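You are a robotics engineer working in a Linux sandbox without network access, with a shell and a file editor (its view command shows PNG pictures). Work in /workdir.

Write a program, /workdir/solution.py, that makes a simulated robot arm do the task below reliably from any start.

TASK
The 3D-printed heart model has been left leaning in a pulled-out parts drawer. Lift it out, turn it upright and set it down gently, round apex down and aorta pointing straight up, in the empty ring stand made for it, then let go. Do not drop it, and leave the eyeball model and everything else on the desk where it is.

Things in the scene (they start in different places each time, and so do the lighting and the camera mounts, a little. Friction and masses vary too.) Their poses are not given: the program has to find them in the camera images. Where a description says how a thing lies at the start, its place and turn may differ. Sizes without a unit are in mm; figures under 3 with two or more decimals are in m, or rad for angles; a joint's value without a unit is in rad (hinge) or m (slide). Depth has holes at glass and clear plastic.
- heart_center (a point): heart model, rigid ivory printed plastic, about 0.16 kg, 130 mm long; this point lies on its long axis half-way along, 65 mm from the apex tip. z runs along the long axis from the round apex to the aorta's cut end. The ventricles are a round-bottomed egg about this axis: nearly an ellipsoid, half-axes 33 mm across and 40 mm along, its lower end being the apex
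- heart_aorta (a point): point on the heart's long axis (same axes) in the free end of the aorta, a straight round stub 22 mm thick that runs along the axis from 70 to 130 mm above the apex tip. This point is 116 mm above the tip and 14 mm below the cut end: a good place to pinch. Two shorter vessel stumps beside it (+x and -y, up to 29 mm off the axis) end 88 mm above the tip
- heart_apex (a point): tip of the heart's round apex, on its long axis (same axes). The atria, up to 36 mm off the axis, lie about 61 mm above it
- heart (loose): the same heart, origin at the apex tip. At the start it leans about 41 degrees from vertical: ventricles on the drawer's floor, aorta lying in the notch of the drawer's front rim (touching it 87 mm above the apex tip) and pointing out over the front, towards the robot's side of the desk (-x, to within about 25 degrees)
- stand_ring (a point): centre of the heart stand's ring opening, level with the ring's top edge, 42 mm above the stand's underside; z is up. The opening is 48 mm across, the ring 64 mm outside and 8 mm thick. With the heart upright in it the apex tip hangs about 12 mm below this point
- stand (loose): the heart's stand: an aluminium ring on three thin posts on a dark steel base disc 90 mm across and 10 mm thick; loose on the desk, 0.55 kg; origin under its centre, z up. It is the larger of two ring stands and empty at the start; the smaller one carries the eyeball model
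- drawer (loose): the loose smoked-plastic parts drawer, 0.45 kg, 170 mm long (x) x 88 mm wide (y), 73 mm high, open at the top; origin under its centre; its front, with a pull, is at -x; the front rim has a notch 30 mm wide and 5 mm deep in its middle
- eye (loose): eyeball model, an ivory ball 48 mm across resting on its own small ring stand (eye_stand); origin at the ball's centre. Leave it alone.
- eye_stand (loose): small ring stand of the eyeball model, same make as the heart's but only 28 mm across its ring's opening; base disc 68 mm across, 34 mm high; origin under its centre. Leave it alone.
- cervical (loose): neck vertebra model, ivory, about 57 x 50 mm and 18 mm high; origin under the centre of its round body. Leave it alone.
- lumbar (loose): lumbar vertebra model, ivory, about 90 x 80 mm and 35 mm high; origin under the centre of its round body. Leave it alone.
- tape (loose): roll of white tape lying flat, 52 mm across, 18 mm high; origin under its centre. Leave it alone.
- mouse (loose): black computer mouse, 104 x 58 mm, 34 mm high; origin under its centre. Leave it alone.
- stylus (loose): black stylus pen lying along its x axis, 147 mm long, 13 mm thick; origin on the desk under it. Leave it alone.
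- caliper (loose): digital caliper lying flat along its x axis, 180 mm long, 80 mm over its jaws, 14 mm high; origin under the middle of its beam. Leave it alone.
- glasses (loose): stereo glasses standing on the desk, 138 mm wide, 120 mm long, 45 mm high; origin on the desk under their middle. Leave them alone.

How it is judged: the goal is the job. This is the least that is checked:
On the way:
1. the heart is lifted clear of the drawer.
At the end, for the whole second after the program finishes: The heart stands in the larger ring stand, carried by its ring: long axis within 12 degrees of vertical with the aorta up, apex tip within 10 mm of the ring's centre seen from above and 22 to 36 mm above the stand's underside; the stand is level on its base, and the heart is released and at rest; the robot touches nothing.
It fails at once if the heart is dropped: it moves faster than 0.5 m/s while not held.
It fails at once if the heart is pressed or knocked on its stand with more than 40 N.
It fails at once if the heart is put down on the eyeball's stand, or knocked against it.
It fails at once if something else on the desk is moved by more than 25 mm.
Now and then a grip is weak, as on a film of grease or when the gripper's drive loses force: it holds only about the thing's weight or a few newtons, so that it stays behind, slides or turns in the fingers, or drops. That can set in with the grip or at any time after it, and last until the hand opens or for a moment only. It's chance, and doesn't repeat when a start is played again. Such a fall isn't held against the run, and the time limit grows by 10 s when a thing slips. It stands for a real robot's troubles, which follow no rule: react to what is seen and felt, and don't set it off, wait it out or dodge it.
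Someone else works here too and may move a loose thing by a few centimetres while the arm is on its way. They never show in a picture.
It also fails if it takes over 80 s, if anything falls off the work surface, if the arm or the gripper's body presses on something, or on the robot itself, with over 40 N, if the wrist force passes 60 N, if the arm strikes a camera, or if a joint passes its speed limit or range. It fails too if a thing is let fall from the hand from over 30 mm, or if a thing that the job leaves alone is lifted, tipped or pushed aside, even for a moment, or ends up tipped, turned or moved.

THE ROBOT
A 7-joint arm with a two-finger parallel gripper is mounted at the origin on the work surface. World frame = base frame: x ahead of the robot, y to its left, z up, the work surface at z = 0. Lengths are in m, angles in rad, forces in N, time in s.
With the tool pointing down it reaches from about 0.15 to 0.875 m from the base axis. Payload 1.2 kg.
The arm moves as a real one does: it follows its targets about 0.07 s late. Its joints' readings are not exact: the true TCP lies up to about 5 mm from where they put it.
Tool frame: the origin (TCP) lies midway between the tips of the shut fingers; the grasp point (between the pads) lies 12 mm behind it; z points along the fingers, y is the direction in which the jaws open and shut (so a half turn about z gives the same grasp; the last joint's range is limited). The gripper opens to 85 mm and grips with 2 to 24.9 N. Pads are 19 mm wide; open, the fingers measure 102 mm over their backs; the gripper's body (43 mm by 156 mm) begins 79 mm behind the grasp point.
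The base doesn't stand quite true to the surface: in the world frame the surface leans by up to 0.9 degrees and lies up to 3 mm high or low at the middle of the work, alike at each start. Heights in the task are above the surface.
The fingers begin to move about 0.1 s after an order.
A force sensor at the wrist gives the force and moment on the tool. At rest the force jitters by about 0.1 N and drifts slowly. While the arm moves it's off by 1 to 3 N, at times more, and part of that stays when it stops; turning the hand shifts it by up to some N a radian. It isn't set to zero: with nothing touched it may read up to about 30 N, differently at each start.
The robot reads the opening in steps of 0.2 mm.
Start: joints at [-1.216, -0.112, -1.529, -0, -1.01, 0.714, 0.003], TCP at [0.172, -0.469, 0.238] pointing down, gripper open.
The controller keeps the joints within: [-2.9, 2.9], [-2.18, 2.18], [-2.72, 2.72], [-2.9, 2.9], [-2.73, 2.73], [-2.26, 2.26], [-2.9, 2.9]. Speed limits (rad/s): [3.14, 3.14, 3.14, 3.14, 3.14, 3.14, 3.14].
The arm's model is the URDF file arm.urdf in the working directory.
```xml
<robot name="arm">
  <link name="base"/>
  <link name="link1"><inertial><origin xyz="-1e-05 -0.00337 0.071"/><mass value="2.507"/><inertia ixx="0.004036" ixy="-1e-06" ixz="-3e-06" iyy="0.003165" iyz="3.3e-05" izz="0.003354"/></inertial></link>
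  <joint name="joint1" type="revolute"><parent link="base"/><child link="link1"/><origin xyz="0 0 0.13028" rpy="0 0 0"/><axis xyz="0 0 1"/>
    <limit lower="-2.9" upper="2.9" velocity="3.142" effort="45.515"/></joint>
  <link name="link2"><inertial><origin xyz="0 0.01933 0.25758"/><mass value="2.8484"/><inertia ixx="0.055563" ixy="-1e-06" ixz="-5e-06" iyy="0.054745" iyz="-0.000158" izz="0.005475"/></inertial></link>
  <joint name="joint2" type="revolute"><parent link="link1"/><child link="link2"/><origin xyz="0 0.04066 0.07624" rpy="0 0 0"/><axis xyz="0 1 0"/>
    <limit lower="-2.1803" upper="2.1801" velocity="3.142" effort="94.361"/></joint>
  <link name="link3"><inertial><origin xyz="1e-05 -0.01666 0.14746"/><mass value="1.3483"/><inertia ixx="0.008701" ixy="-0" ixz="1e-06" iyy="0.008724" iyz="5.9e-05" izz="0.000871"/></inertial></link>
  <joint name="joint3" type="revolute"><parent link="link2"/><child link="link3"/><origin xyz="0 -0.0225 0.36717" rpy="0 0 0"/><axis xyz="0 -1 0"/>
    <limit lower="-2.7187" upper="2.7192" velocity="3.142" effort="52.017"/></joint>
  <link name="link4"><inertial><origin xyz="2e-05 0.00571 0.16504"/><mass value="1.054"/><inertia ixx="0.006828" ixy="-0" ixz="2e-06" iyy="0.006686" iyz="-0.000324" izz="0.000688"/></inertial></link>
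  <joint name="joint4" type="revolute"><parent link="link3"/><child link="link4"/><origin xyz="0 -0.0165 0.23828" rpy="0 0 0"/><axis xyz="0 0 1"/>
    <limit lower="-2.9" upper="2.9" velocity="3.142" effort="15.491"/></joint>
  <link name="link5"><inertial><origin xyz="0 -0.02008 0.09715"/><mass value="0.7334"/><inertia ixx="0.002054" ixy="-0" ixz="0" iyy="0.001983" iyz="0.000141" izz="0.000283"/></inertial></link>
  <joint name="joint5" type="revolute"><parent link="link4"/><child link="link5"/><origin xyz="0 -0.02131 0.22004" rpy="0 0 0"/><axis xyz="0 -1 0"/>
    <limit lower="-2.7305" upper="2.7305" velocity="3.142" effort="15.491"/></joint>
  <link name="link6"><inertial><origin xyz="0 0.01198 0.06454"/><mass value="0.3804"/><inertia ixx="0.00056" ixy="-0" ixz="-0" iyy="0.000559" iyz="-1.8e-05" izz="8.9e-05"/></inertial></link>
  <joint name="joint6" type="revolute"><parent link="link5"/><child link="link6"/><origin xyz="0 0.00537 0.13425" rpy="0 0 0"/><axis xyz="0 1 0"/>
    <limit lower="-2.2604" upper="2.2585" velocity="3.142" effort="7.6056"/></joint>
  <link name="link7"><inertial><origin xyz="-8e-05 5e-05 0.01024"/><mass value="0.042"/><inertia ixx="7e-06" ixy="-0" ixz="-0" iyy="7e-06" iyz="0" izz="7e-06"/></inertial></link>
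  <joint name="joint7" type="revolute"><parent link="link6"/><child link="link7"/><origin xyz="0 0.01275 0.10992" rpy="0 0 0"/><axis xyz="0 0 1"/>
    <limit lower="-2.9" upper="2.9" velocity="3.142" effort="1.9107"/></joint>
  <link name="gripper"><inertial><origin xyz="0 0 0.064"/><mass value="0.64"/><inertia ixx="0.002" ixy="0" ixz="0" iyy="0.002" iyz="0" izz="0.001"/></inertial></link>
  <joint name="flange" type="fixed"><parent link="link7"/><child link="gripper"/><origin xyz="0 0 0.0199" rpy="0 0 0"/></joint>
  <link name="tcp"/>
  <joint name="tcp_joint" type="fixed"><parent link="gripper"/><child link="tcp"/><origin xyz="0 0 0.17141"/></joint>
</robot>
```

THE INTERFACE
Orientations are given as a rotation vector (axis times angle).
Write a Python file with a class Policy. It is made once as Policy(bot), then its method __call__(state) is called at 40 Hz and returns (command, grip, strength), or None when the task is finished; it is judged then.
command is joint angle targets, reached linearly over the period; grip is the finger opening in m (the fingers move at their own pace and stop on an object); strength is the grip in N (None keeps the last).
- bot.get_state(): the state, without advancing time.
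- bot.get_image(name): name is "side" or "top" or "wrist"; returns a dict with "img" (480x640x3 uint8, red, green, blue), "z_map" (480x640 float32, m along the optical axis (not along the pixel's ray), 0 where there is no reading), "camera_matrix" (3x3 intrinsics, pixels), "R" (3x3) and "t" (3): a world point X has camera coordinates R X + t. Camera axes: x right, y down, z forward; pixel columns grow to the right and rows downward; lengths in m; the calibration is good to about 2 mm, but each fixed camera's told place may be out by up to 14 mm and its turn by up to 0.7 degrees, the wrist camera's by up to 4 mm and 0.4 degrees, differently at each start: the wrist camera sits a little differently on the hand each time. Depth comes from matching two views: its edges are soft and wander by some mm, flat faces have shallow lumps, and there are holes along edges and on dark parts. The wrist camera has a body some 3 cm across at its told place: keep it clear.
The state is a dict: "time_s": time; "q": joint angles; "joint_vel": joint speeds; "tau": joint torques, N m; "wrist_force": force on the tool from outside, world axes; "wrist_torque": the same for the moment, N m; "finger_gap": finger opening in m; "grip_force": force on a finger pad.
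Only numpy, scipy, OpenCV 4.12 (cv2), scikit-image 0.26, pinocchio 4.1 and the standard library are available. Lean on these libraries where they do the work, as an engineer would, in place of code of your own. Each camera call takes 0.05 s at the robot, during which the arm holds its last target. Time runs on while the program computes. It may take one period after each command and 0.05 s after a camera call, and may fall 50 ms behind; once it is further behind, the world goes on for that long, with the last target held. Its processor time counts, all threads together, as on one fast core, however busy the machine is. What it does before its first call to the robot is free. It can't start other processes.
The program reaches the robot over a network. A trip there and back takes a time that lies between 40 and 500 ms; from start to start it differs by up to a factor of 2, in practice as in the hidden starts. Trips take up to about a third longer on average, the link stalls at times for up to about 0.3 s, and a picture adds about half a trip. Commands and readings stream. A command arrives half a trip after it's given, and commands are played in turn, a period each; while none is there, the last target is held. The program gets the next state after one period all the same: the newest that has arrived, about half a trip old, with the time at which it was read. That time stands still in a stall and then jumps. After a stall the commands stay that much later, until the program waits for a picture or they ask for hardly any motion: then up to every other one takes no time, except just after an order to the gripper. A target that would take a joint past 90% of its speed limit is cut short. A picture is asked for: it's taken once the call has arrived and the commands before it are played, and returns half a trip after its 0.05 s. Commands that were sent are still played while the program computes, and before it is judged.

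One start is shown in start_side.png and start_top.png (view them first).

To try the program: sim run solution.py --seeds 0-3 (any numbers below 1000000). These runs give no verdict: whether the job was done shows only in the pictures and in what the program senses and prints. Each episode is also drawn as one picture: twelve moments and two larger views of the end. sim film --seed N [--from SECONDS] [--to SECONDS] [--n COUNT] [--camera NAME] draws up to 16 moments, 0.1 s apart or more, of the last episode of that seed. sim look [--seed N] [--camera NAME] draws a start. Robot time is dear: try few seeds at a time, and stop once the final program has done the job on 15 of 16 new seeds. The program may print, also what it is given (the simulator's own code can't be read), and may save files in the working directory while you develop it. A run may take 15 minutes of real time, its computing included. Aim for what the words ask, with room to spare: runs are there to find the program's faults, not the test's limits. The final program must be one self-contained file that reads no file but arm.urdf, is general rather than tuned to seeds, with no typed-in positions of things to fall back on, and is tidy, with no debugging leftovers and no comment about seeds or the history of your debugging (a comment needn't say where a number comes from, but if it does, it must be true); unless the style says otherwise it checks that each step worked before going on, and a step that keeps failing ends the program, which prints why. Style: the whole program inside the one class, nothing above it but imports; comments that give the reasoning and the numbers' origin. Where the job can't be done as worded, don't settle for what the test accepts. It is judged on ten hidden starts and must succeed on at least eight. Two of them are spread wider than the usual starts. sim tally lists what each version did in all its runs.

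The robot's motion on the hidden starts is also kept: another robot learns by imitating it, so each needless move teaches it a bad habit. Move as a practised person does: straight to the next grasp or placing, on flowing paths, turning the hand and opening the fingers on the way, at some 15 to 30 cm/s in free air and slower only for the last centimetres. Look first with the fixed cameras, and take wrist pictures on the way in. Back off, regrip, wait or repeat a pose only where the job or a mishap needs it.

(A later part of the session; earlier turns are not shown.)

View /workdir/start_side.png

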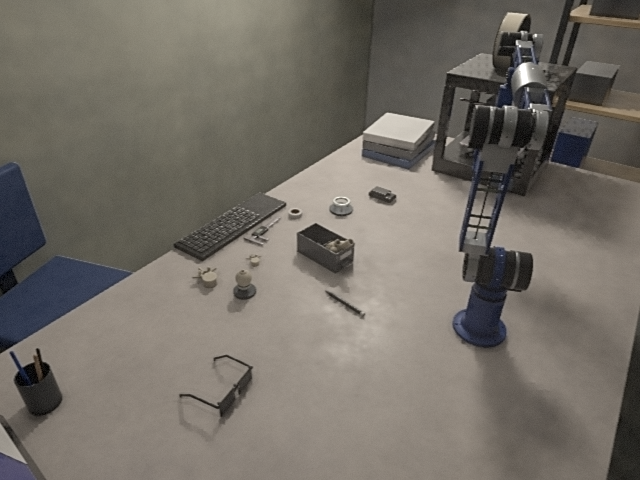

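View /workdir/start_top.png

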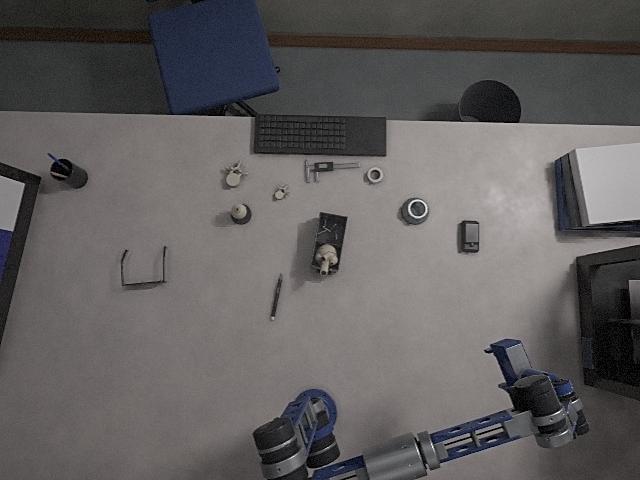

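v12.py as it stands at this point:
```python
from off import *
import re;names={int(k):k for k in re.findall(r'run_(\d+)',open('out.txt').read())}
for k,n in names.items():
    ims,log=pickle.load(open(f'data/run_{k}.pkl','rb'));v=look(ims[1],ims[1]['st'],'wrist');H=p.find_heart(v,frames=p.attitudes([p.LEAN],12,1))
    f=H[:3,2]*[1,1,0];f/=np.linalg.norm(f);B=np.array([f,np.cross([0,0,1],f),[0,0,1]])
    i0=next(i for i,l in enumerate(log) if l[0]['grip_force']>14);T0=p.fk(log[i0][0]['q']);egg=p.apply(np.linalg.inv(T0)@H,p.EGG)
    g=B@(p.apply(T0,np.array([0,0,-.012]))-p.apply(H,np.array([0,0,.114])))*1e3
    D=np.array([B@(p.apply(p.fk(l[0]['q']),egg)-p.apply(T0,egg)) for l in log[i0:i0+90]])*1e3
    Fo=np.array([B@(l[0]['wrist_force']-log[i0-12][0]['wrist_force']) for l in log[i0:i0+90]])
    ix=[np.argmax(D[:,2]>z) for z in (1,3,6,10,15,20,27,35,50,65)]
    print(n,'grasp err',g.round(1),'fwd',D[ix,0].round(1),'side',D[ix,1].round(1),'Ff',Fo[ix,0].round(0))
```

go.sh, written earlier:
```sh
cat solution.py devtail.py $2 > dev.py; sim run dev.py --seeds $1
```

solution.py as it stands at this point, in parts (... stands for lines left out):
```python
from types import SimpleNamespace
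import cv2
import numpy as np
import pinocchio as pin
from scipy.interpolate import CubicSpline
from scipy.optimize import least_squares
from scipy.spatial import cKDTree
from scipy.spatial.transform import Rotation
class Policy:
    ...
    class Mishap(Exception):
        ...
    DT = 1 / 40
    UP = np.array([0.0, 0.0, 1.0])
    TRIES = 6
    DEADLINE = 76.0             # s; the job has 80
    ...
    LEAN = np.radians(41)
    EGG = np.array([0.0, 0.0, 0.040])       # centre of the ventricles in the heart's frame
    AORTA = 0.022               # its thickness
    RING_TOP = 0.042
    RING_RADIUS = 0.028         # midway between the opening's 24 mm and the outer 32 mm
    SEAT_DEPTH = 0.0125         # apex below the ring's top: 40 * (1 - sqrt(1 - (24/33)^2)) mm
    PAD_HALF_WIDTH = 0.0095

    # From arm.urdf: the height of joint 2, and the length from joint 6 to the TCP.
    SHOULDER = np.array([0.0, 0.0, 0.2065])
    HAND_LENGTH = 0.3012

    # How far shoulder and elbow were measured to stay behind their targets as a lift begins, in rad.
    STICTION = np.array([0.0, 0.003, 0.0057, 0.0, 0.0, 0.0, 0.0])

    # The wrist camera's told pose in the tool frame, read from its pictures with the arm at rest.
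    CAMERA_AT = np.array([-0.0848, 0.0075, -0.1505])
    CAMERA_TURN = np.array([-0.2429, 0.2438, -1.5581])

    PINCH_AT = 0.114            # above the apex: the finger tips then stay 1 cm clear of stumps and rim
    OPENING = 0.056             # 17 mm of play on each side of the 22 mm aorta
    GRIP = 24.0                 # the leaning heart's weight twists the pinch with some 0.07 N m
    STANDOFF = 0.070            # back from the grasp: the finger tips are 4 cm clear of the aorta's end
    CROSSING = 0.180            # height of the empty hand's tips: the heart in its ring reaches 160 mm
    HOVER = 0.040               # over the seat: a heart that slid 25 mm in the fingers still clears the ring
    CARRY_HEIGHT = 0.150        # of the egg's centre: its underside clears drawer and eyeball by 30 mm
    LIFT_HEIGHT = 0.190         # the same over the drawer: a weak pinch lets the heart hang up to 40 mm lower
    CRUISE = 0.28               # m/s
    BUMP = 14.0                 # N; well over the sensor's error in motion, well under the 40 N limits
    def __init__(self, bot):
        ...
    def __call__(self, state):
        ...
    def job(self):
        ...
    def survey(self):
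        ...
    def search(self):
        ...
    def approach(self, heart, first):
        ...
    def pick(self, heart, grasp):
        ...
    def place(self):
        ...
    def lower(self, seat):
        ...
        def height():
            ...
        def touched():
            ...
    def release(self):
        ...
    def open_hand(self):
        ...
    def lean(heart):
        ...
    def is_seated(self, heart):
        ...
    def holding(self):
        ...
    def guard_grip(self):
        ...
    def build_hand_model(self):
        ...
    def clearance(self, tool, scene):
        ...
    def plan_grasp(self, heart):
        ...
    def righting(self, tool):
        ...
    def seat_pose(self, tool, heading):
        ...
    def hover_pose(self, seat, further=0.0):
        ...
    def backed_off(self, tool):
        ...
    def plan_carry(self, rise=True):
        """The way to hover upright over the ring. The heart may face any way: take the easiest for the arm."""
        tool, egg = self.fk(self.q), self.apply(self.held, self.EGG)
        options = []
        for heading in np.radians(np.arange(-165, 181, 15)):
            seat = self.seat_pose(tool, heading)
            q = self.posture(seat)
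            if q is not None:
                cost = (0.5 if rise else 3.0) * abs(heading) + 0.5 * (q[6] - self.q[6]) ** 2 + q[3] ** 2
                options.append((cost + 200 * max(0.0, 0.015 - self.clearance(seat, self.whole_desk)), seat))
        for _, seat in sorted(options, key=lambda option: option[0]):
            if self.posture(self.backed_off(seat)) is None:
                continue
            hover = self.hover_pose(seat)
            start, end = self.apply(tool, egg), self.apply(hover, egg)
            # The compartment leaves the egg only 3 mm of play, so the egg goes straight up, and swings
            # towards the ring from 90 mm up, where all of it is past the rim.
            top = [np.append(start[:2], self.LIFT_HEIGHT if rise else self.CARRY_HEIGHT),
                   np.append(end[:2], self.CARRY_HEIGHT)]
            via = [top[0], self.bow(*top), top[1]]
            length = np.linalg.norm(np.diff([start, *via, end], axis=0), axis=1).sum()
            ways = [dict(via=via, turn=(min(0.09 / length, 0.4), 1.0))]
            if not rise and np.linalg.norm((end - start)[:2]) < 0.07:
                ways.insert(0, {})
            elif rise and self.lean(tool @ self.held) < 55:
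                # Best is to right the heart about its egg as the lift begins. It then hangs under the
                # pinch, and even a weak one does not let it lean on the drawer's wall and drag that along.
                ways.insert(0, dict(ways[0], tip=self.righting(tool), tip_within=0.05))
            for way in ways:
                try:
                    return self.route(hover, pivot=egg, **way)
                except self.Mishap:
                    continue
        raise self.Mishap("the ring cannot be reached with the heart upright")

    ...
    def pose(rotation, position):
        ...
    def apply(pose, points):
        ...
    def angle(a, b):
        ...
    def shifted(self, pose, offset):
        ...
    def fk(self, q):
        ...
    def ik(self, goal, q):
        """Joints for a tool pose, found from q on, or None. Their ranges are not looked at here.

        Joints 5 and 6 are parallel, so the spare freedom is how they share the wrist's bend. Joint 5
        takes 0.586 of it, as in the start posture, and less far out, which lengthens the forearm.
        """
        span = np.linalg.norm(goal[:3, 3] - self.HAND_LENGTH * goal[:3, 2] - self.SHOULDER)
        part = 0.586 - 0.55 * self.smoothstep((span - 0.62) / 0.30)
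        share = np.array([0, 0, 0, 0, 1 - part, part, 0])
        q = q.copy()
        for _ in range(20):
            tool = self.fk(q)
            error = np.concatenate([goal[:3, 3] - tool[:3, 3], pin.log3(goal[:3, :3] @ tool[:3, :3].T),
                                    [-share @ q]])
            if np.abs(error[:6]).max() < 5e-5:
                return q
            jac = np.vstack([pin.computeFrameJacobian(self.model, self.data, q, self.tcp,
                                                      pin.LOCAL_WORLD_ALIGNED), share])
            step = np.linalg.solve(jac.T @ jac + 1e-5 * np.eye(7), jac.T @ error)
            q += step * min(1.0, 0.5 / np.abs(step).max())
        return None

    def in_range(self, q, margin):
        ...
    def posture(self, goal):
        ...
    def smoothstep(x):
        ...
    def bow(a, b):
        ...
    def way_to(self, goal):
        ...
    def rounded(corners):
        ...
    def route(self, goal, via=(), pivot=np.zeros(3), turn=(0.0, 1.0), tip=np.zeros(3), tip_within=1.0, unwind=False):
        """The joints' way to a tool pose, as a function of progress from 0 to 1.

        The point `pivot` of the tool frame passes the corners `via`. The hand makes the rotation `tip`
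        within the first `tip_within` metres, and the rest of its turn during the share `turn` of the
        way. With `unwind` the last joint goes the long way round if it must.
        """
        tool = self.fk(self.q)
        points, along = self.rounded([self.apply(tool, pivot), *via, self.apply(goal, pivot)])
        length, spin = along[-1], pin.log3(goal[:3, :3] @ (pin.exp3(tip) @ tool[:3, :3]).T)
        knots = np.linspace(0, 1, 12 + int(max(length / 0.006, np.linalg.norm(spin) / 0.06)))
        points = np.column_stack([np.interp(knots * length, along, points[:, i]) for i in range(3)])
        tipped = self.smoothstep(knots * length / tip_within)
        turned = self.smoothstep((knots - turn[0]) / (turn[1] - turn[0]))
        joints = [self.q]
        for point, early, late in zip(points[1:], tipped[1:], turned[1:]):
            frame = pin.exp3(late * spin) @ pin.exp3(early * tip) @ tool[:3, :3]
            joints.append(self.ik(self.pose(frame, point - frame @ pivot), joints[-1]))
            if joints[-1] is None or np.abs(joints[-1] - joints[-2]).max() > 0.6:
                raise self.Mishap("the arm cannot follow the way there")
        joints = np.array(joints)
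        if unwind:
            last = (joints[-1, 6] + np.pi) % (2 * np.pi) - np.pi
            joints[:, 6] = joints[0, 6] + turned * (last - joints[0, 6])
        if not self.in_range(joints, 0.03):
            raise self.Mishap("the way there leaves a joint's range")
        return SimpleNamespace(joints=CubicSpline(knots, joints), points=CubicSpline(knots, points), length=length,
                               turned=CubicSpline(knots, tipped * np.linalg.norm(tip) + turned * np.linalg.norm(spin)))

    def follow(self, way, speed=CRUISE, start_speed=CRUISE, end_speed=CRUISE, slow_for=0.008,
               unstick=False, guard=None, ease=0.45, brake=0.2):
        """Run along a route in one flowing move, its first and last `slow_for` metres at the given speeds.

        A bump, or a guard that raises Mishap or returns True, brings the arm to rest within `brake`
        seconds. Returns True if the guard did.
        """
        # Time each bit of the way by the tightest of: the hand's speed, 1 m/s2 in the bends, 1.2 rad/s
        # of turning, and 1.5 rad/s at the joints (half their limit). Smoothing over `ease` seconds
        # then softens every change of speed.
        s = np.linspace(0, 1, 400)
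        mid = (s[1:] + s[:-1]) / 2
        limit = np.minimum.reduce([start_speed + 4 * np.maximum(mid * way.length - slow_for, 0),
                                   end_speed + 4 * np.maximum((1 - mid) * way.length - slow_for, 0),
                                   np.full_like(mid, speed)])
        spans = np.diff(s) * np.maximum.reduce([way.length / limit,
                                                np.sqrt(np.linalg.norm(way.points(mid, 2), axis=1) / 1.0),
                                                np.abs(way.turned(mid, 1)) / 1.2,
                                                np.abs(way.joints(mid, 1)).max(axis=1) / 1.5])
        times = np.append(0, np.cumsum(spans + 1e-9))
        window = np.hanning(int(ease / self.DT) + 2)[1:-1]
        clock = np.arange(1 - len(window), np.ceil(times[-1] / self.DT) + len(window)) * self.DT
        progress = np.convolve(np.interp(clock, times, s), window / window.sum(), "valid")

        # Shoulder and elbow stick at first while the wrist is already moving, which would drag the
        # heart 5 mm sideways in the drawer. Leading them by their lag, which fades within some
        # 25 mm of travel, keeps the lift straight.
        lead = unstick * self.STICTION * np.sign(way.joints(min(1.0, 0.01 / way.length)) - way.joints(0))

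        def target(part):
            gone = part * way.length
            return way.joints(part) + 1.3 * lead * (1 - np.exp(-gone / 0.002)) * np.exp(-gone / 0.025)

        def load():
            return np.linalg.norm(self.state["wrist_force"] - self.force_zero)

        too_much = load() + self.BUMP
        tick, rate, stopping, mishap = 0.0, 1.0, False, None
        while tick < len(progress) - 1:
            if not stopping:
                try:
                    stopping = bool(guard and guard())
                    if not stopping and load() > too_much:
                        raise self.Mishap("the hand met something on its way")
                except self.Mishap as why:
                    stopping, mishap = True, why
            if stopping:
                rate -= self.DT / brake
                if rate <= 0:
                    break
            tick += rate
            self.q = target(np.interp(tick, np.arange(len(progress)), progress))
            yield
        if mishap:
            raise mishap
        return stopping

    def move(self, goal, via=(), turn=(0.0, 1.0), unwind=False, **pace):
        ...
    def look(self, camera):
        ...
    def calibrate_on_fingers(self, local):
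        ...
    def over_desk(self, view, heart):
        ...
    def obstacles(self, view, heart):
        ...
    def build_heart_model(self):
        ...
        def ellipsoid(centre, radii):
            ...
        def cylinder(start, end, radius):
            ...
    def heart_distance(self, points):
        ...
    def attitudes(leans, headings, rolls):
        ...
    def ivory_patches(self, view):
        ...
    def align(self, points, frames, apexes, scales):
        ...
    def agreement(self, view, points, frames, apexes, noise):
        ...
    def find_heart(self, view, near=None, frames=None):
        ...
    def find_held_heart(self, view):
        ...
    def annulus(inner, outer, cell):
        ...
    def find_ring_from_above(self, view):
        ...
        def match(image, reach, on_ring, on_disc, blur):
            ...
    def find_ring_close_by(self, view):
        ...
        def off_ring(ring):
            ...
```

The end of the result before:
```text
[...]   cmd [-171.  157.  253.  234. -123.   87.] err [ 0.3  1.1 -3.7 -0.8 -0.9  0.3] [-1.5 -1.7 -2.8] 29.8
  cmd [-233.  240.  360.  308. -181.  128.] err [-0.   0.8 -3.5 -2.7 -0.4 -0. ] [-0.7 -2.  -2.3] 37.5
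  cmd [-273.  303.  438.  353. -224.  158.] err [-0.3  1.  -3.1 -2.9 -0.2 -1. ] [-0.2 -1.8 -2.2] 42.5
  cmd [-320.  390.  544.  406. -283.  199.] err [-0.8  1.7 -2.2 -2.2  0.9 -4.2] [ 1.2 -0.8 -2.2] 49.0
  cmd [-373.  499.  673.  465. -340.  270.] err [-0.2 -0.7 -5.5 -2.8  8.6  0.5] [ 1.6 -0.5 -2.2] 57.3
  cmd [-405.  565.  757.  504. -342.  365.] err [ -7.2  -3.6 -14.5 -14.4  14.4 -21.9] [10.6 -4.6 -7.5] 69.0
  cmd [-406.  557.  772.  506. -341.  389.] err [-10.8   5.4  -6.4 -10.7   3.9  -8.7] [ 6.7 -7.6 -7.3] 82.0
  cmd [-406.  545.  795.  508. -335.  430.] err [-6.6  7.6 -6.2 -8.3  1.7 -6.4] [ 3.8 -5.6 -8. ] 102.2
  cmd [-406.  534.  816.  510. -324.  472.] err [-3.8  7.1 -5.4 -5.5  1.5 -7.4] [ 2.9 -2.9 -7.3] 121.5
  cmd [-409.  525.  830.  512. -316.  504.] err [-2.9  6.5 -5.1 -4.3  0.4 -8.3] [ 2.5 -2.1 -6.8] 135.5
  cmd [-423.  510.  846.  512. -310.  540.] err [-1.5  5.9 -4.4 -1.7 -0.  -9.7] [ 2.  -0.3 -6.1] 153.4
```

```bash
cd /workdir; cat > edit8.py <<'E'
s=open('solution.py').read()
def between(a,b,new):
    global s
    i=s.index(a);j=s.index(b,i);s=s[:i]+new+s[j:]
def rep(a,b):
    global s
    assert s.count(a)==1,a
    s=s.replace(a,b)
rep("tip_within=0.05","tip_within=0.10")
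rep("        tipped = self.smoothstep(knots * length / tip_within)\n","""        # Most of the tipping comes early, and it dies away gently.
        x = np.minimum(knots * length / tip_within, 1)
        tipped = 1 - (1 - x) ** 3 * (1 + 3 * x)
""")
between("        # Time each bit","        s = np.linspace(0, 1, 400)","""        # Time each bit of the way by the tightest of: the hand's speed, 1 m/s2 in the bends, 1 rad/s
        # of turning, and at the joints 1.5 rad/s (half their limit) and 2.5 rad/s2, as they stray from
        # their targets when hurried. Smoothing over `ease` seconds then softens every change of speed.
""")
rep("np.sqrt(np.linalg.norm(way.points(mid, 2), axis=1) / 1.0),","np.sqrt(np.linalg.norm(way.points(mid, 2), axis=1)),")
rep("np.abs(way.turned(mid, 1)) / 1.2,","np.abs(way.turned(mid, 1)),")
rep("np.abs(way.joints(mid, 1)).max(axis=1) / 1.5])","""np.abs(way.joints(mid, 1)).max(axis=1) / 1.5,
                                                np.sqrt(np.abs(way.joints(mid, 2)).max(axis=1) / 2.5)])""")
rep("""    # How far shoulder and elbow were measured to stay behind their targets as a lift begins, in rad.
    STICTION = np.array([0.0, 0.003, 0.0057,""","""    # How far shoulder and elbow were measured to stay behind their targets as they reverse for a lift, in rad.
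    STICTION = np.array([0.0, -0.003, 0.0057,""")
between("        lead = unstick","\n        def target","""        setting_off = way.joints(min(1.0, 0.01 / way.length)) - way.joints(0)
        lead = unstick * self.STICTION * (self.STICTION * setting_off > 0)
""")
rep("if np.abs(error[:6]).max() < 5e-5:","if np.abs(error).max() < 1e-6:")
open('solution.py','w').write(s)
E
python edit8.py; python kin.py; cat > prof.py <<'E'
exec(open('kin.py').read().split("for mode")[0])
for c,yaw,r in (((.56,-.02),.35,(.457,.39)),((.44,.33),0,(.578,-.27))):
    p.q=q0.copy();p.ring=np.r_[r,.042];R=Ro.from_euler('ZY',[yaw,-p.LEAN]).as_matrix();H=p.pose(R,np.r_[c,.039]-R@p.EGG);g=p.plan_grasp(H);so=p.backed_off(g);Q=[];run(p.move(so,via=p.way_to(so),unwind=True),Q);print(len(Q)/40)
    run(p.move(g),[]);p.held=np.linalg.inv(g)@H;Q=[];run(p.follow(p.plan_carry(),start_speed=.05,unstick=True),Q);Q=np.array(Q)
    X=np.array([p.apply(p.fk(q)@p.held,p.EGG) for q in Q]);V=np.linalg.norm(np.gradient(X,axis=0),axis=1)*40;A=abs(np.gradient(np.gradient(Q,axis=0),axis=0)).max(1)*1600
    print('z',((X[::5,2]-.039)*1e3).round(),'\nv',V[::5].round(2),'\nacc',A[::5].round(1),A.max(),'\nlean',[round(p.lean(p.fk(q)@p.held)) for q in Q[::5]],len(Q)/40)
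E
python prof.py
```

```text
drawer {('ok', 20): 250} [ 8.7625 12.025 ] 1.5461226542967221 [[0.003  0.0146]
 [0.0094 0.0243]]
lying {('ok', 35): 104, ('ok', 50): 90, ('ok', 62): 22, ('appr', "the way there leaves a joint's range"): 3, ('plan', 'the aorta cannot be reached as the heart lies'): 16, ('ok', 74): 12, ('appr', 'the arm cannot follow the way there'): 3} [ 8.5875 10.975 ] 1.5456621886878485 [[0.002  0.0148]
 [0.0168 0.0484]]
turned {('ok', 60): 118, ('ok', 9): 132} [10.3625 13.725 ] 1.5464019896702652 [[0.0031 0.0156]
 [0.0045 0.0248]]
2.5
z [  0.   2.   7.  13.  21.  30.  39.  48.  56.  65.  75.  88. 108. 132. 145. 146. 142. 139. 136. 132. 129. 126. 122. 119. 116. 110.  98.  80.  71.] 
v [0.   0.04 0.05 0.05 0.07 0.08 0.07 0.06 0.07 0.08 0.09 0.13 0.19 0.2  0.21 0.26 0.28 0.28 0.28 0.28 0.28 0.28 0.28 0.28 0.27 0.22 0.16 0.11 0.03] 
acc [0.1 0.7 2.  3.3 3.3 1.2 1.8 3.6 2.6 1.6 1.9 1.8 0.8 2.9 3.  0.7 0.7 0.7 0.7 0.6 0.6 0.7 0.7 0.7 0.6 2.1 4.1 1.7 1.4] 4.309657638928233 
lean [41, 41, 41, 39, 35, 28, 21, 15, 10, 5, 2, 0, 0, 0, 0, 0, 0, 0, 0, 0, 0, 0, 0, 0, 0, 0, 0, 0, 0] 3.625
3.65
z [  0.   2.   7.  13.  21.  30.  40.  50.  59.  69.  82. 101. 126. 144. 148. 146. 143. 141. 139. 136. 134. 132. 129. 127. 125. 123. 120. 118. 116. 113. 107.
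  93.  77.  71.] 
v [0.   0.04 0.05 0.05 0.07 0.08 0.08 0.08 0.08 0.09 0.12 0.18 0.21 0.21 0.25 0.28 0.28 0.28 0.28 0.28 0.28 0.28 0.28 0.28 0.28 0.28 0.28 0.28 0.28 0.25 0.17
 0.14 0.09 0.02] 
acc [0.1 0.6 2.2 3.2 3.  1.5 1.9 1.8 3.  1.6 2.2 0.7 1.7 3.2 0.9 0.6 0.6 0.5 0.5 0.4 0.4 0.5 0.5 0.6 0.7 0.8 0.9 0.8 0.6 1.9 3.5 3.2 1.7 1.1] 5.08616334491343 
lean [41, 41, 41, 39, 35, 28, 20, 13, 8, 4, 1, 0, 0, 0, 0, 0, 0, 0, 0, 0, 0, 0, 0, 0, 0, 0, 0, 0, 0, 0, 0, 0, 0, 0] 4.25
```

```bash
cd /workdir; sh go.sh 19,3,5 | tee out.txt | grep -E "seed.*ran|Done|Mis|early"; python v12.py; sh go.sh 9,19 inj_weak.py | grep -v drawn; sim tally | tail -3
```

```text
seed 19: ran (15.63 s, 0.21 s of it while the program computed)
      fit 0.83Done: the heart stands in its ring, 0.9 degrees from upright.
seed 3: ran (15.58 s, 0.23 s of it while the program computed)
      fit 0.83Done: the heart stands in its ring, 0.6 degrees from upright.
seed 5: ran (17.17 s, 0.23 s of it while the program computed)
      fit 0.82Done: the heart stands in its ring, 0.6 degrees from upright.
5587 grasp err [ 0.  -0.   0.1] fwd [ 1.3  2.4  2.8  2.4  3.1  2.7  1.9  0.8 -4.6 -4.1] side [ 0.8  0.4 -2.5 -2.  -1.3 -1.3 -1.5 -1.6  2.   3.4] Ff [-1.  2. -0. -2. -1.  0.  1. -2. -1. -0.]
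6216 grasp err [-0.1 -0.1  0.1] fwd [ 1.3  2.3  1.9  1.8  2.2  1.9  0.6 -1.5 -5.9 -4.4] side [-0.7 -1.  -0.6 -0.4 -0.7 -0.6 -0.3 -2.2 -5.7 -5.2] Ff [ 1.  1.  0. -0.  1.  1. -1. -2. -0.  1.]
2997 grasp err [ 0.6 -1.3  0.2] fwd [-0.4 -0.4 -0.5 -0.4  0.  -0.  -0.8 -1.5 -5.2 -7. ] side [2.2 2.3 2.3 2.2 2.4 2.6 2.8 2.9 3.5 7.2] Ff [ 0.  0.  0. -0. -2.  2. -0. -0. -1. -1.]
seed 9: ran (15.57 s, 0.16 s of it while the program computed)
  peaks (forces smoothed over 0.04 s; joint_speed as a share of its limit): {'wrist_N': 6.55, 'joint_speed': 0.43}; upsets: ['stand was moved 22 mm at 9.2 s']
  printed:
      fit 0.80  fit 0.78  fit 0.89t 9.7 held: was [ -0.   0. -12.] [ 0.342  0.    -0.94 ] now [  0.   -0.4 -10.1] [ 0.207  0.    -0.978]
    t 9.7 ring [ 546.4 -351.6   43.3]
      fit 0.83Done: the heart stands in its ring, 0.1 degrees from upright.
    data/run_6843.pkl
seed 19: ran (15.75 s, 0.22 s of it while the program computed)
  peaks (forces smoothed over 0.04 s; joint_speed as a share of its limit): {'wrist_N': 7.99, 'joint_speed': 0.39}
  printed:
      fit 0.72  fit 0.84  fit 0.82t 10.0 held: was [  0.   0. -12.] [ 0.342 -0.    -0.94 ] now [-1.3 -0.2 -8.2] [ 0.241  0.001 -0.971]
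    t 10.0 ring [449.6 330.1  42.1]
      fit 0.83Done: the heart stands in its ring, 1.2 degrees from upright.
    data/run_5587.pkl
2 run
version 20, dev.py: 3 runs, on seeds 3,5,19; peak wrist force 8 N, highest fall 0 mm, largest shift of a thing to be left alone 2 mm
version 21, dev.py: 2 runs, on seeds 9,19; peak wrist force 8 N, highest fall 0 mm, largest shift of a thing to be left alone 20 mm
The program as it stands hasn't run.
```

```bash
cd /workdir; sed -i 's/tip_within=0.10/tip_within=0.055/; s/length \/ 0.006,/length \/ 0.004,/' solution.py; python prof.py; sh go.sh 3,5 | tee out.txt | grep -E "seed.*ran|Done|Mis|early"; python v12.py; sh go.sh 9,19 inj_weak.py | grep -E "seed.*ran|Done|Mis|early"; sim tally | tail -3
```

```text
2.5
z [  0.   1.   5.  10.  14.  19.  24.  29.  33.  39.  45.  55.  78. 109. 134. 146. 145. 142. 139. 135. 132. 129. 125. 122. 119. 115. 109.  95.  78.  71.] 
v [0.   0.02 0.04 0.03 0.04 0.04 0.04 0.04 0.04 0.05 0.06 0.13 0.23 0.24 0.2  0.22 0.26 0.28 0.28 0.28 0.28 0.28 0.28 0.28 0.28 0.27 0.21 0.16 0.1  0.02] 
acc [0.1 0.7 2.5 3.5 2.6 1.2 1.7 3.  2.4 1.8 1.4 1.5 1.9 1.3 3.4 2.8 0.6 0.7 0.7 0.6 0.6 0.6 0.7 0.7 0.7 0.7 2.3 3.4 1.8 1.2] 4.329604356268035 
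lean [41, 41, 41, 39, 33, 26, 19, 13, 8, 4, 1, 0, 0, 0, 0, 0, 0, 0, 0, 0, 0, 0, 0, 0, 0, 0, 0, 0, 0, 0] 3.75
3.65
z [  0.   1.   5.  10.  14.  19.  24.  30.  35.  41.  50.  68.  98. 127. 145. 148. 145. 143. 141. 138. 136. 134. 132. 129. 127. 125. 122. 120. 118. 116. 113.
 106.  91.  77.  71.] 
v [0.   0.02 0.04 0.04 0.04 0.04 0.04 0.04 0.04 0.05 0.1  0.21 0.25 0.21 0.21 0.26 0.28 0.28 0.28 0.28 0.28 0.28 0.28 0.28 0.28 0.28 0.28 0.28 0.28 0.28 0.24
 0.17 0.14 0.09 0.01] 
acc [0.1 0.6 2.7 3.5 2.3 1.6 1.8 1.8 2.7 1.7 3.3 2.  0.5 2.6 3.1 0.7 0.6 0.6 0.5 0.5 0.4 0.4 0.5 0.6 0.6 0.7 0.8 0.9 0.8 0.5 2.1 3.6 2.3 1.8 0.9] 5.245815698572187 
lean [41, 41, 41, 39, 33, 26, 19, 12, 7, 3, 0, 0, 0, 0, 0, 0, 0, 0, 0, 0, 0, 0, 0, 0, 0, 0, 0, 0, 0, 0, 0, 0, 0, 0, 0] 4.35
seed 3: ran (15.77 s, 0.24 s of it while the program computed)
      fit 0.86Done: the heart stands in its ring, 0.6 degrees from upright.
seed 5: ran (17.25 s, 0.23 s of it while the program computed)
      fit 0.82Done: the heart stands in its ring, 1.0 degrees from upright.
6216 grasp err [-0.  -0.1  0.1] fwd [ 1.7  2.5  2.2  1.8  0.4 -1.6 -5.3 -4.4 -3.3 -2.4] side [-1.1 -1.3 -1.  -0.9 -0.6 -2.9 -6.1 -5.8 -6.2 -6.3] Ff [ 0.  1.  0.  2. -1. -2. -0.  1.  0. -1.]
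2997 grasp err [ 0.5 -1.   0.1] fwd [ 0.   0.  -0.  -0.  -1.  -1.5 -4.5 -7.4 -5.7 -4.5] side [2.  2.  2.  2.  2.  2.5 1.7 6.1 8.2 8. ] Ff [ 1.  0.  0.  1. -0. -0. -3. -2. -1. -2.]
seed 9: ran (15.76 s, 0.23 s of it while the program computed)
      fit 0.82Done: the heart stands in its ring, 0.2 degrees from upright.
seed 19: ran (15.77 s, 0.17 s of it while the program computed)
      fit 0.84Done: the heart stands in its ring, 1.7 degrees from upright.
version 22, dev.py: 2 runs, on seeds 3,5; peak wrist force 7 N, highest fall 0 mm, largest shift of a thing to be left alone 4 mm
version 23, dev.py: 2 runs, on seeds 9,19; peak wrist force 8 N, highest fall 0 mm, largest shift of a thing to be left alone 11 mm
The program as it stands hasn't run.
```

```bash
cd /workdir; python - <<'E'
s=open('solution.py').read()
def rep(a,b):
    global s
    assert s.count(a)==1,a
    s=s.replace(a,b)
rep("tip_within=0.055","tip_within=0.06")
rep("""It then hangs under the
                # pinch, and even a weak one does not let it lean on the drawer's wall and drag that along.""","""It then soon hangs under
                # the pinch; left leaning, a weakly held heart would ride up the wall and drag the drawer.""")
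open('solution.py','w').write(s)
E
awk 'length>120' solution.py; python -m pyflakes solution.py 2>&1 | head -3; sed -n '/def plan_carry/,/# ------.* motion/p;/def follow/,/def move/p' solution.py; sim run solution.py --seeds 300-307 | grep -v drawn
```

```text
    def plan_carry(self, rise=True):
        """The way to hover upright over the ring. The heart may face any way: take the easiest for the arm."""
        tool, egg = self.fk(self.q), self.apply(self.held, self.EGG)
        options = []
        for heading in np.radians(np.arange(-165, 181, 15)):
            seat = self.seat_pose(tool, heading)
            q = self.posture(seat)
            if q is not None:
                cost = (0.5 if rise else 3.0) * abs(heading) + 0.5 * (q[6] - self.q[6]) ** 2 + q[3] ** 2
                options.append((cost + 200 * max(0.0, 0.015 - self.clearance(seat, self.whole_desk)), seat))
        for _, seat in sorted(options, key=lambda option: option[0]):
            if self.posture(self.backed_off(seat)) is None:
                continue
            hover = self.hover_pose(seat)
            start, end = self.apply(tool, egg), self.apply(hover, egg)
            # The compartment leaves the egg only 3 mm of play, so the egg goes straight up, and swings
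            # towards the ring from 90 mm up, where all of it is past the rim.
            top = [np.append(start[:2], self.LIFT_HEIGHT if rise else self.CARRY_HEIGHT),
                   np.append(end[:2], self.CARRY_HEIGHT)]
            via = [top[0], self.bow(*top), top[1]]
            length = np.linalg.norm(np.diff([start, *via, end], axis=0), axis=1).sum()
            ways = [dict(via=via, turn=(min(0.09 / length, 0.4), 1.0))]
            if not rise and np.linalg.norm((end - start)[:2]) < 0.07:
                ways.insert(0, {})
            elif rise and self.lean(tool @ self.held) < 55:
                # Best is to right the heart about its egg as the lift begins. It then soon hangs under
                # the pinch; left leaning, a weakly held heart would ride up the wall and drag the drawer.
                ways.insert(0, dict(ways[0], tip=self.righting(tool), tip_within=0.06))
            for way in ways:
                try:
                    return self.route(hover, pivot=egg, **way)
                except self.Mishap:
                    continue
        raise self.Mishap("the ring cannot be reached with the heart upright")

    # ------------------------------------------------------------------ motion
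    def follow(self, way, speed=CRUISE, start_speed=CRUISE, end_speed=CRUISE, slow_for=0.008,
               unstick=False, guard=None, ease=0.45, brake=0.2):
        """Run along a route in one flowing move, its first and last `slow_for` metres at the given speeds.

        A bump, or a guard that raises Mishap or returns True, brings the arm to rest within `brake`
        seconds. Returns True if the guard did.
        """
        # Time each bit of the way by the tightest of: the hand's speed, 1 m/s2 in the bends, 1 rad/s
        # of turning, and at the joints 1.5 rad/s (half their limit) and 2.5 rad/s2, as they stray from
        # their targets when hurried. Smoothing over `ease` seconds then softens every change of speed.
        s = np.linspace(0, 1, 400)
        mid = (s[1:] + s[:-1]) / 2
        limit = np.minimum.reduce([start_speed + 4 * np.maximum(mid * way.length - slow_for, 0),
                                   end_speed + 4 * np.maximum((1 - mid) * way.length - slow_for, 0),
                                   np.full_like(mid, speed)])
        spans = np.diff(s) * np.maximum.reduce([way.length / limit,
                                                np.sqrt(np.linalg.norm(way.points(mid, 2), axis=1)),
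                                                np.abs(way.turned(mid, 1)),
                                                np.abs(way.joints(mid, 1)).max(axis=1) / 1.5,
                                                np.sqrt(np.abs(way.joints(mid, 2)).max(axis=1) / 2.5)])
        times = np.append(0, np.cumsum(spans + 1e-9))
        window = np.hanning(int(ease / self.DT) + 2)[1:-1]
        clock = np.arange(1 - len(window), np.ceil(times[-1] / self.DT) + len(window)) * self.DT
        progress = np.convolve(np.interp(clock, times, s), window / window.sum(), "valid")

        # Shoulder and elbow stick at first while the wrist is already moving, which would drag the
        # heart 5 mm sideways in the drawer. Leading them by their lag, which fades within some
        # 25 mm of travel, keeps the lift straight.
        setting_off = way.joints(min(1.0, 0.01 / way.length)) - way.joints(0)
        lead = unstick * self.STICTION * (self.STICTION * setting_off > 0)

        def target(part):
            gone = part * way.length
            return way.joints(part) + 1.3 * lead * (1 - np.exp(-gone / 0.002)) * np.exp(-gone / 0.025)

        def load():
            return np.linalg.norm(self.state["wrist_force"] - self.force_zero)

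        too_much = load() + self.BUMP
        tick, rate, stopping, mishap = 0.0, 1.0, False, None
        while tick < len(progress) - 1:
            if not stopping:
                try:
                    stopping = bool(guard and guard())
                    if not stopping and load() > too_much:
                        raise self.Mishap("the hand met something on its way")
                except self.Mishap as why:
                    stopping, mishap = True, why
            if stopping:
                rate -= self.DT / brake
                if rate <= 0:
                    break
            tick += rate
            self.q = target(np.interp(tick, np.arange(len(progress)), progress))
            yield
        if mishap:
            raise mishap
        return stopping

    def move(self, goal, via=(), turn=(0.0, 1.0), unwind=False, **pace):
seed 300: ran (14.06 s, 0.16 s of it while the program computed)
  peaks (forces smoothed over 0.04 s; joint_speed as a share of its limit): {'wrist_N': 7.2, 'joint_speed': 0.42}; upsets: ['stand was moved 15 mm at 7.8 s']
  printed:
    Done: the heart stands in its ring, 0.9 degrees from upright.
seed 301: ran (14.35 s, 0.17 s of it while the program computed)
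  peaks (forces smoothed over 0.04 s; joint_speed as a share of its limit): {'wrist_N': 6.12, 'joint_speed': 0.43}; upsets: ['stand was moved 23 mm at 8.1 s']
  printed:
    Done: the heart stands in its ring, 0.3 degrees from upright.
seed 302: ran (14.77 s, 0.17 s of it while the program computed)
  peaks (forces smoothed over 0.04 s; joint_speed as a share of its limit): {'wrist_N': 6.39, 'joint_speed': 0.47}; upsets: ['stand was moved 35 mm at 8.5 s']
  printed:
    Done: the heart stands in its ring, 0.3 degrees from upright.
seed 303: ran (15.17 s, 0.18 s of it while the program computed)
  peaks (forces smoothed over 0.04 s; joint_speed as a share of its limit): {'wrist_N': 6.63, 'joint_speed': 0.4}
  printed:
    Done: the heart stands in its ring, 0.2 degrees from upright.
seed 304: ran (14.6 s, 0.17 s of it while the program computed)
  peaks (forces smoothed over 0.04 s; joint_speed as a share of its limit): {'wrist_N': 6.61, 'joint_speed': 0.33}
  printed:
    Done: the heart stands in its ring, 0.4 degrees from upright.
seed 305: ran (17.63 s, 0.28 s of it while the program computed)
  peaks (forces smoothed over 0.04 s; joint_speed as a share of its limit): {'wrist_N': 2.89, 'joint_speed': 0.34}; upsets: ['stand was moved 32 mm at 8.3 s']
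  printed:
    The heart met something 3 mm early; lining up again.
    Done: the heart stands in its ring, 1.5 degrees from upright.
seed 306: ran (16.06 s, 0.23 s of it while the program computed)
  peaks (forces smoothed over 0.04 s; joint_speed as a share of its limit): {'wrist_N': 6.29, 'joint_speed': 0.42}; upsets: ['stand was moved 31 mm at 7.6 s']
  printed:
    Done: the heart stands in its ring, 0.2 degrees from upright.
seed 307: ran (15.54 s, 0.18 s of it while the program computed)
  peaks (forces smoothed over 0.04 s; joint_speed as a share of its limit): {'wrist_N': 7.02, 'joint_speed': 0.38}
  printed:
    Done: the heart stands in its ring, 0.4 degrees from upright.
8 run
```

```bash
cd /workdir; sim film --seed 305 --from 9 --to 16 --n 16 --camera wrist; cp $(ls -t pics/part_* | head -1) b.png; sim run solution.py --seeds 308-315 | grep -v drawn; sim tally | tail -1
```

View /workdir/b.png

```text
picture: /workdir/pics/part_4_305.png
seed 308: ran (15.03 s, 0.18 s of it while the program computed)
  peaks (forces smoothed over 0.04 s; joint_speed as a share of its limit): {'wrist_N': 6.88, 'joint_speed': 0.32}; upsets: ['stand was moved 21 mm at 2.5 s']
  printed:
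    Done: the heart stands in its ring, 0.9 degrees from upright.
seed 309: ran (14.1 s, 0.23 s of it while the program computed)
  peaks (forces smoothed over 0.04 s; joint_speed as a share of its limit): {'wrist_N': 7.32, 'joint_speed': 0.42}
  printed:
    Done: the heart stands in its ring, 1.1 degrees from upright.
seed 310: ran (15.82 s, 0.19 s of it while the program computed)
  peaks (forces smoothed over 0.04 s; joint_speed as a share of its limit): {'wrist_N': 7.17, 'joint_speed': 0.43}
  printed:
    Done: the heart stands in its ring, 0.5 degrees from upright.
seed 311: ran (16.08 s, 0.23 s of it while the program computed)
  peaks (forces smoothed over 0.04 s; joint_speed as a share of its limit): {'wrist_N': 7.12, 'joint_speed': 0.43}
  printed:
    Done: the heart stands in its ring, 0.3 degrees from upright.
seed 312: ran (14.47 s, 0.17 s of it while the program computed)
  peaks (forces smoothed over 0.04 s; joint_speed as a share of its limit): {'wrist_N': 6.08, 'joint_speed': 0.42}; upsets: ['stand was moved 31 mm at 8.8 s']
  printed:
    Done: the heart stands in its ring, 0.3 degrees from upright.
seed 313: ran (13.07 s, 0.12 s of it while the program computed)
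  peaks (forces smoothed over 0.04 s; joint_speed as a share of its limit): {'wrist_N': 6.09, 'joint_speed': 0.42}; upsets: ['stand was moved 16 mm at 6.7 s']
  printed:
    Done: the heart stands in its ring, 0.7 degrees from upright.
seed 314: ran (16.07 s, 0.18 s of it while the program computed)
  peaks (forces smoothed over 0.04 s; joint_speed as a share of its limit): {'wrist_N': 6.07, 'joint_speed': 0.42}; upsets: ['stand was moved 18 mm at 10.0 s']
  printed:
    Done: the heart stands in its ring, 0.3 degrees from upright.
seed 315: ran (15.07 s, 0.12 s of it while the program computed)
  peaks (forces smoothed over 0.04 s; joint_speed as a share of its limit): {'wrist_N': 6.48, 'joint_speed': 0.42}
  printed:
    Done: the heart stands in its ring, 0.5 degrees from upright.
8 run
version 24, solution.py as it stands: 16 runs, on seeds 300-315; peak wrist force 7 N, highest fall 0 mm, largest shift of a thing to be left alone 4 mm
```

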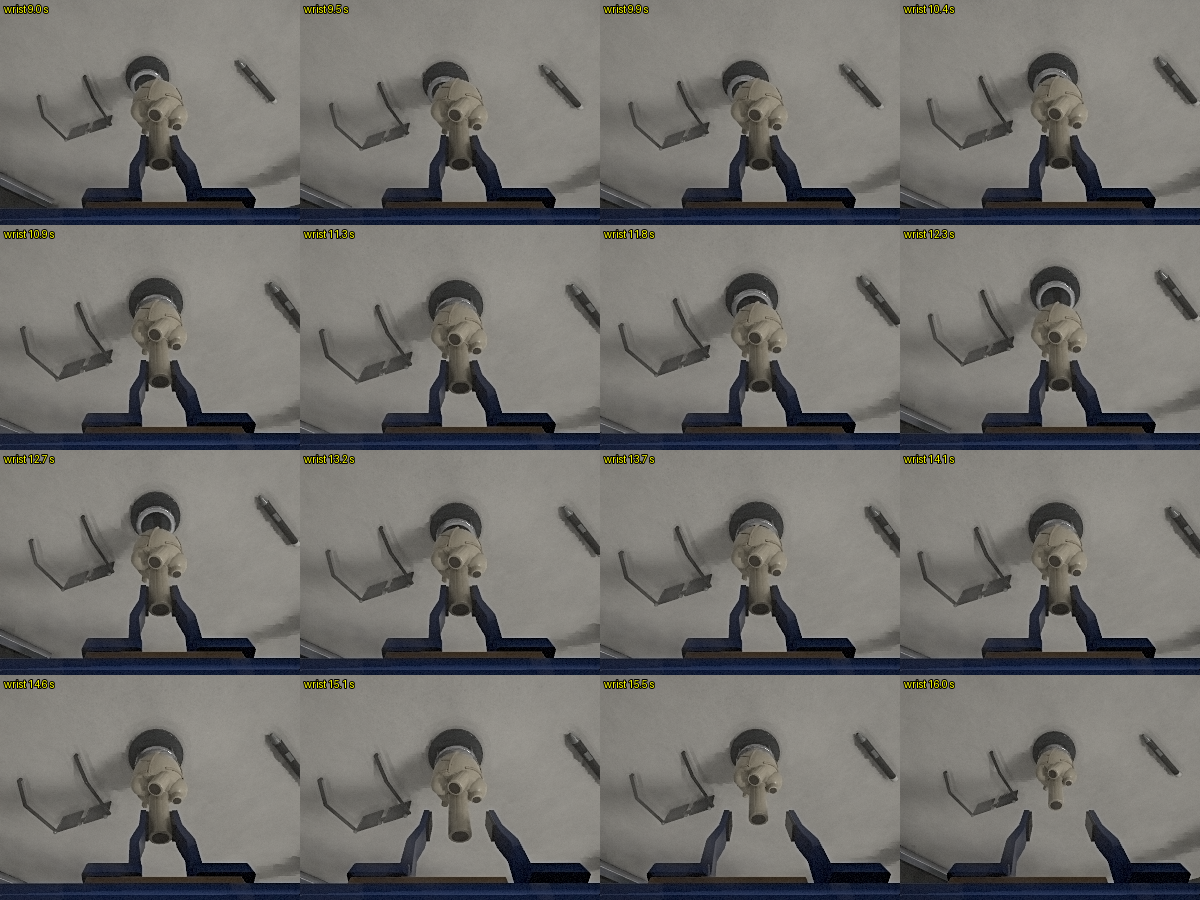

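```bash
cd /workdir; python - <<'E'
import cv2,glob,numpy as np
T=[]
for s in range(300,316):
    im=cv2.imread(glob.glob(f'pics/film_*_{s}.png')[0]);t=cv2.resize(np.hstack([im[675:,130:470],cv2.resize(im[735:1035,750:1050],(450,450))]),None,fx=.55,fy=.55,interpolation=cv2.INTER_AREA);cv2.putText(t,str(s),(5,20),0,.6,(0,255,255),2);T.append(t)
cv2.imwrite('ends.png',np.vstack([np.hstack(T[i:i+4]) for i in range(0,16,4)]))
E
mkdir -p dev_files; mv edit*.py v*.py inj_*.py grab*.py dev.py devtail.py keep.py kin.py prof.py off.py util.py fitm.py go.sh out.txt a.png b.png c.png data dev_files/; rm -rf __pycache__; ls; sim tally | tail -1
```

View /workdir/ends.png

```text
arm.urdf
dev_files
ends.png
pics
solution.py
start_side.png
start_top.png
version 24, solution.py as it stands: 16 runs, on seeds 300-315; peak wrist force 7 N, highest fall 0 mm, largest shift of a thing to be left alone 4 mm
```

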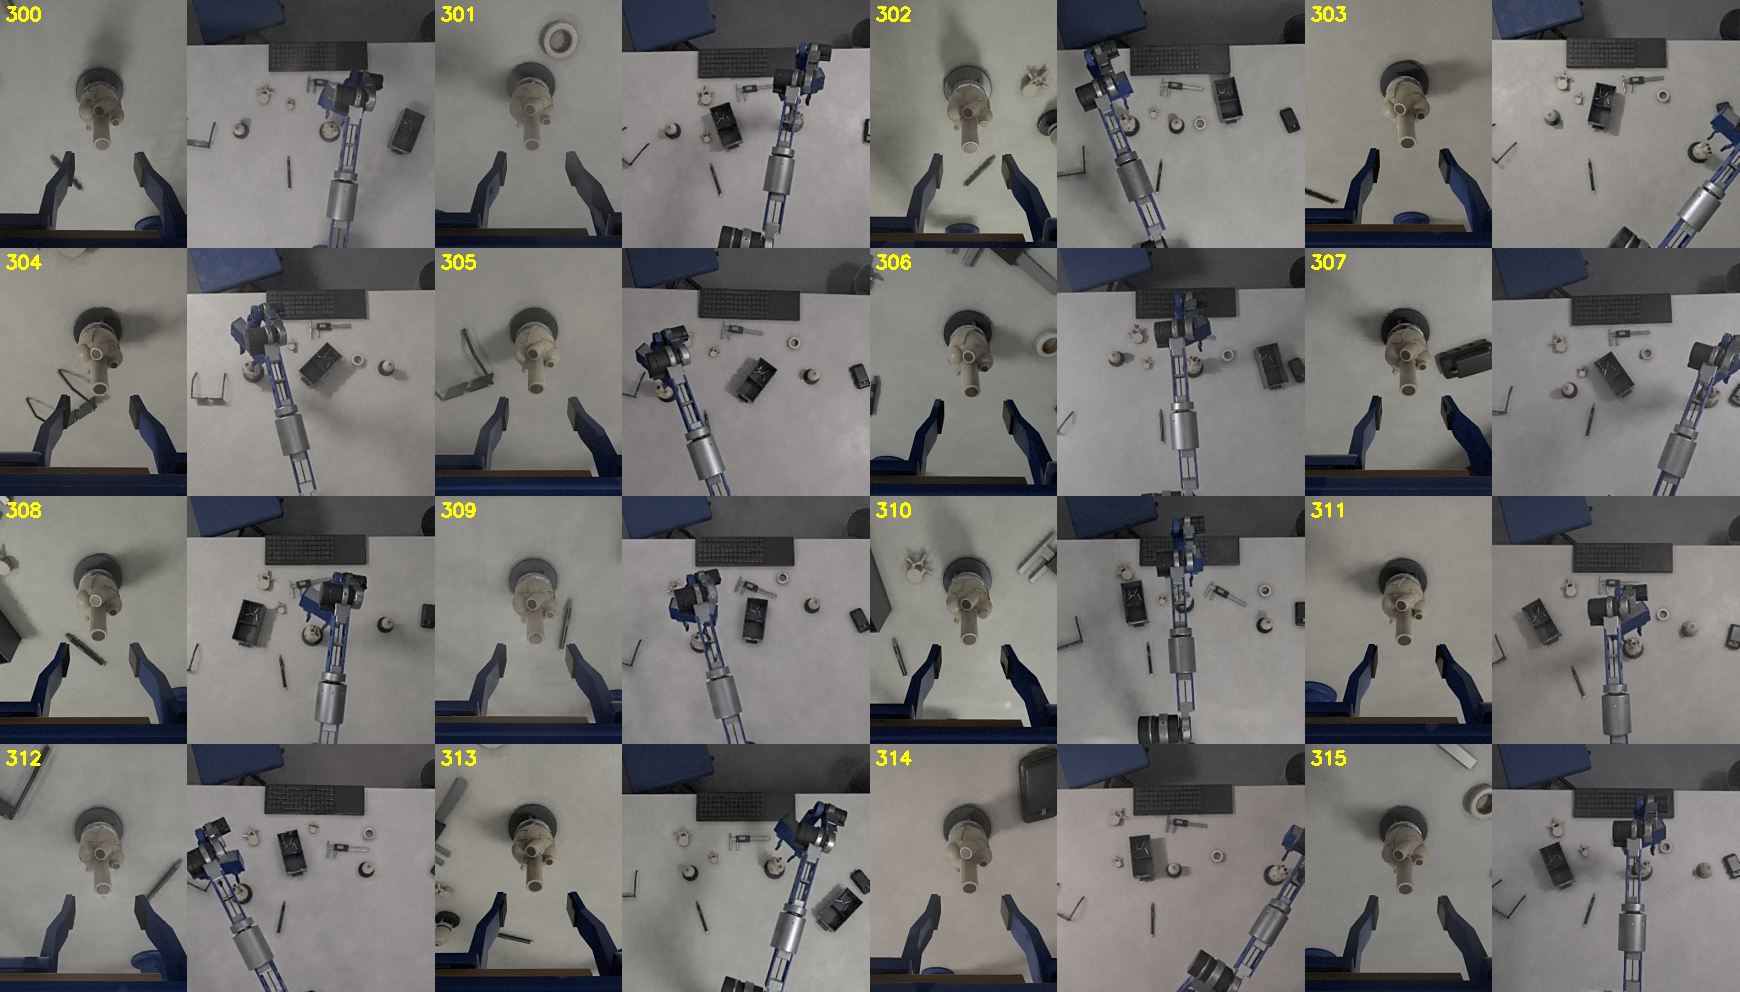

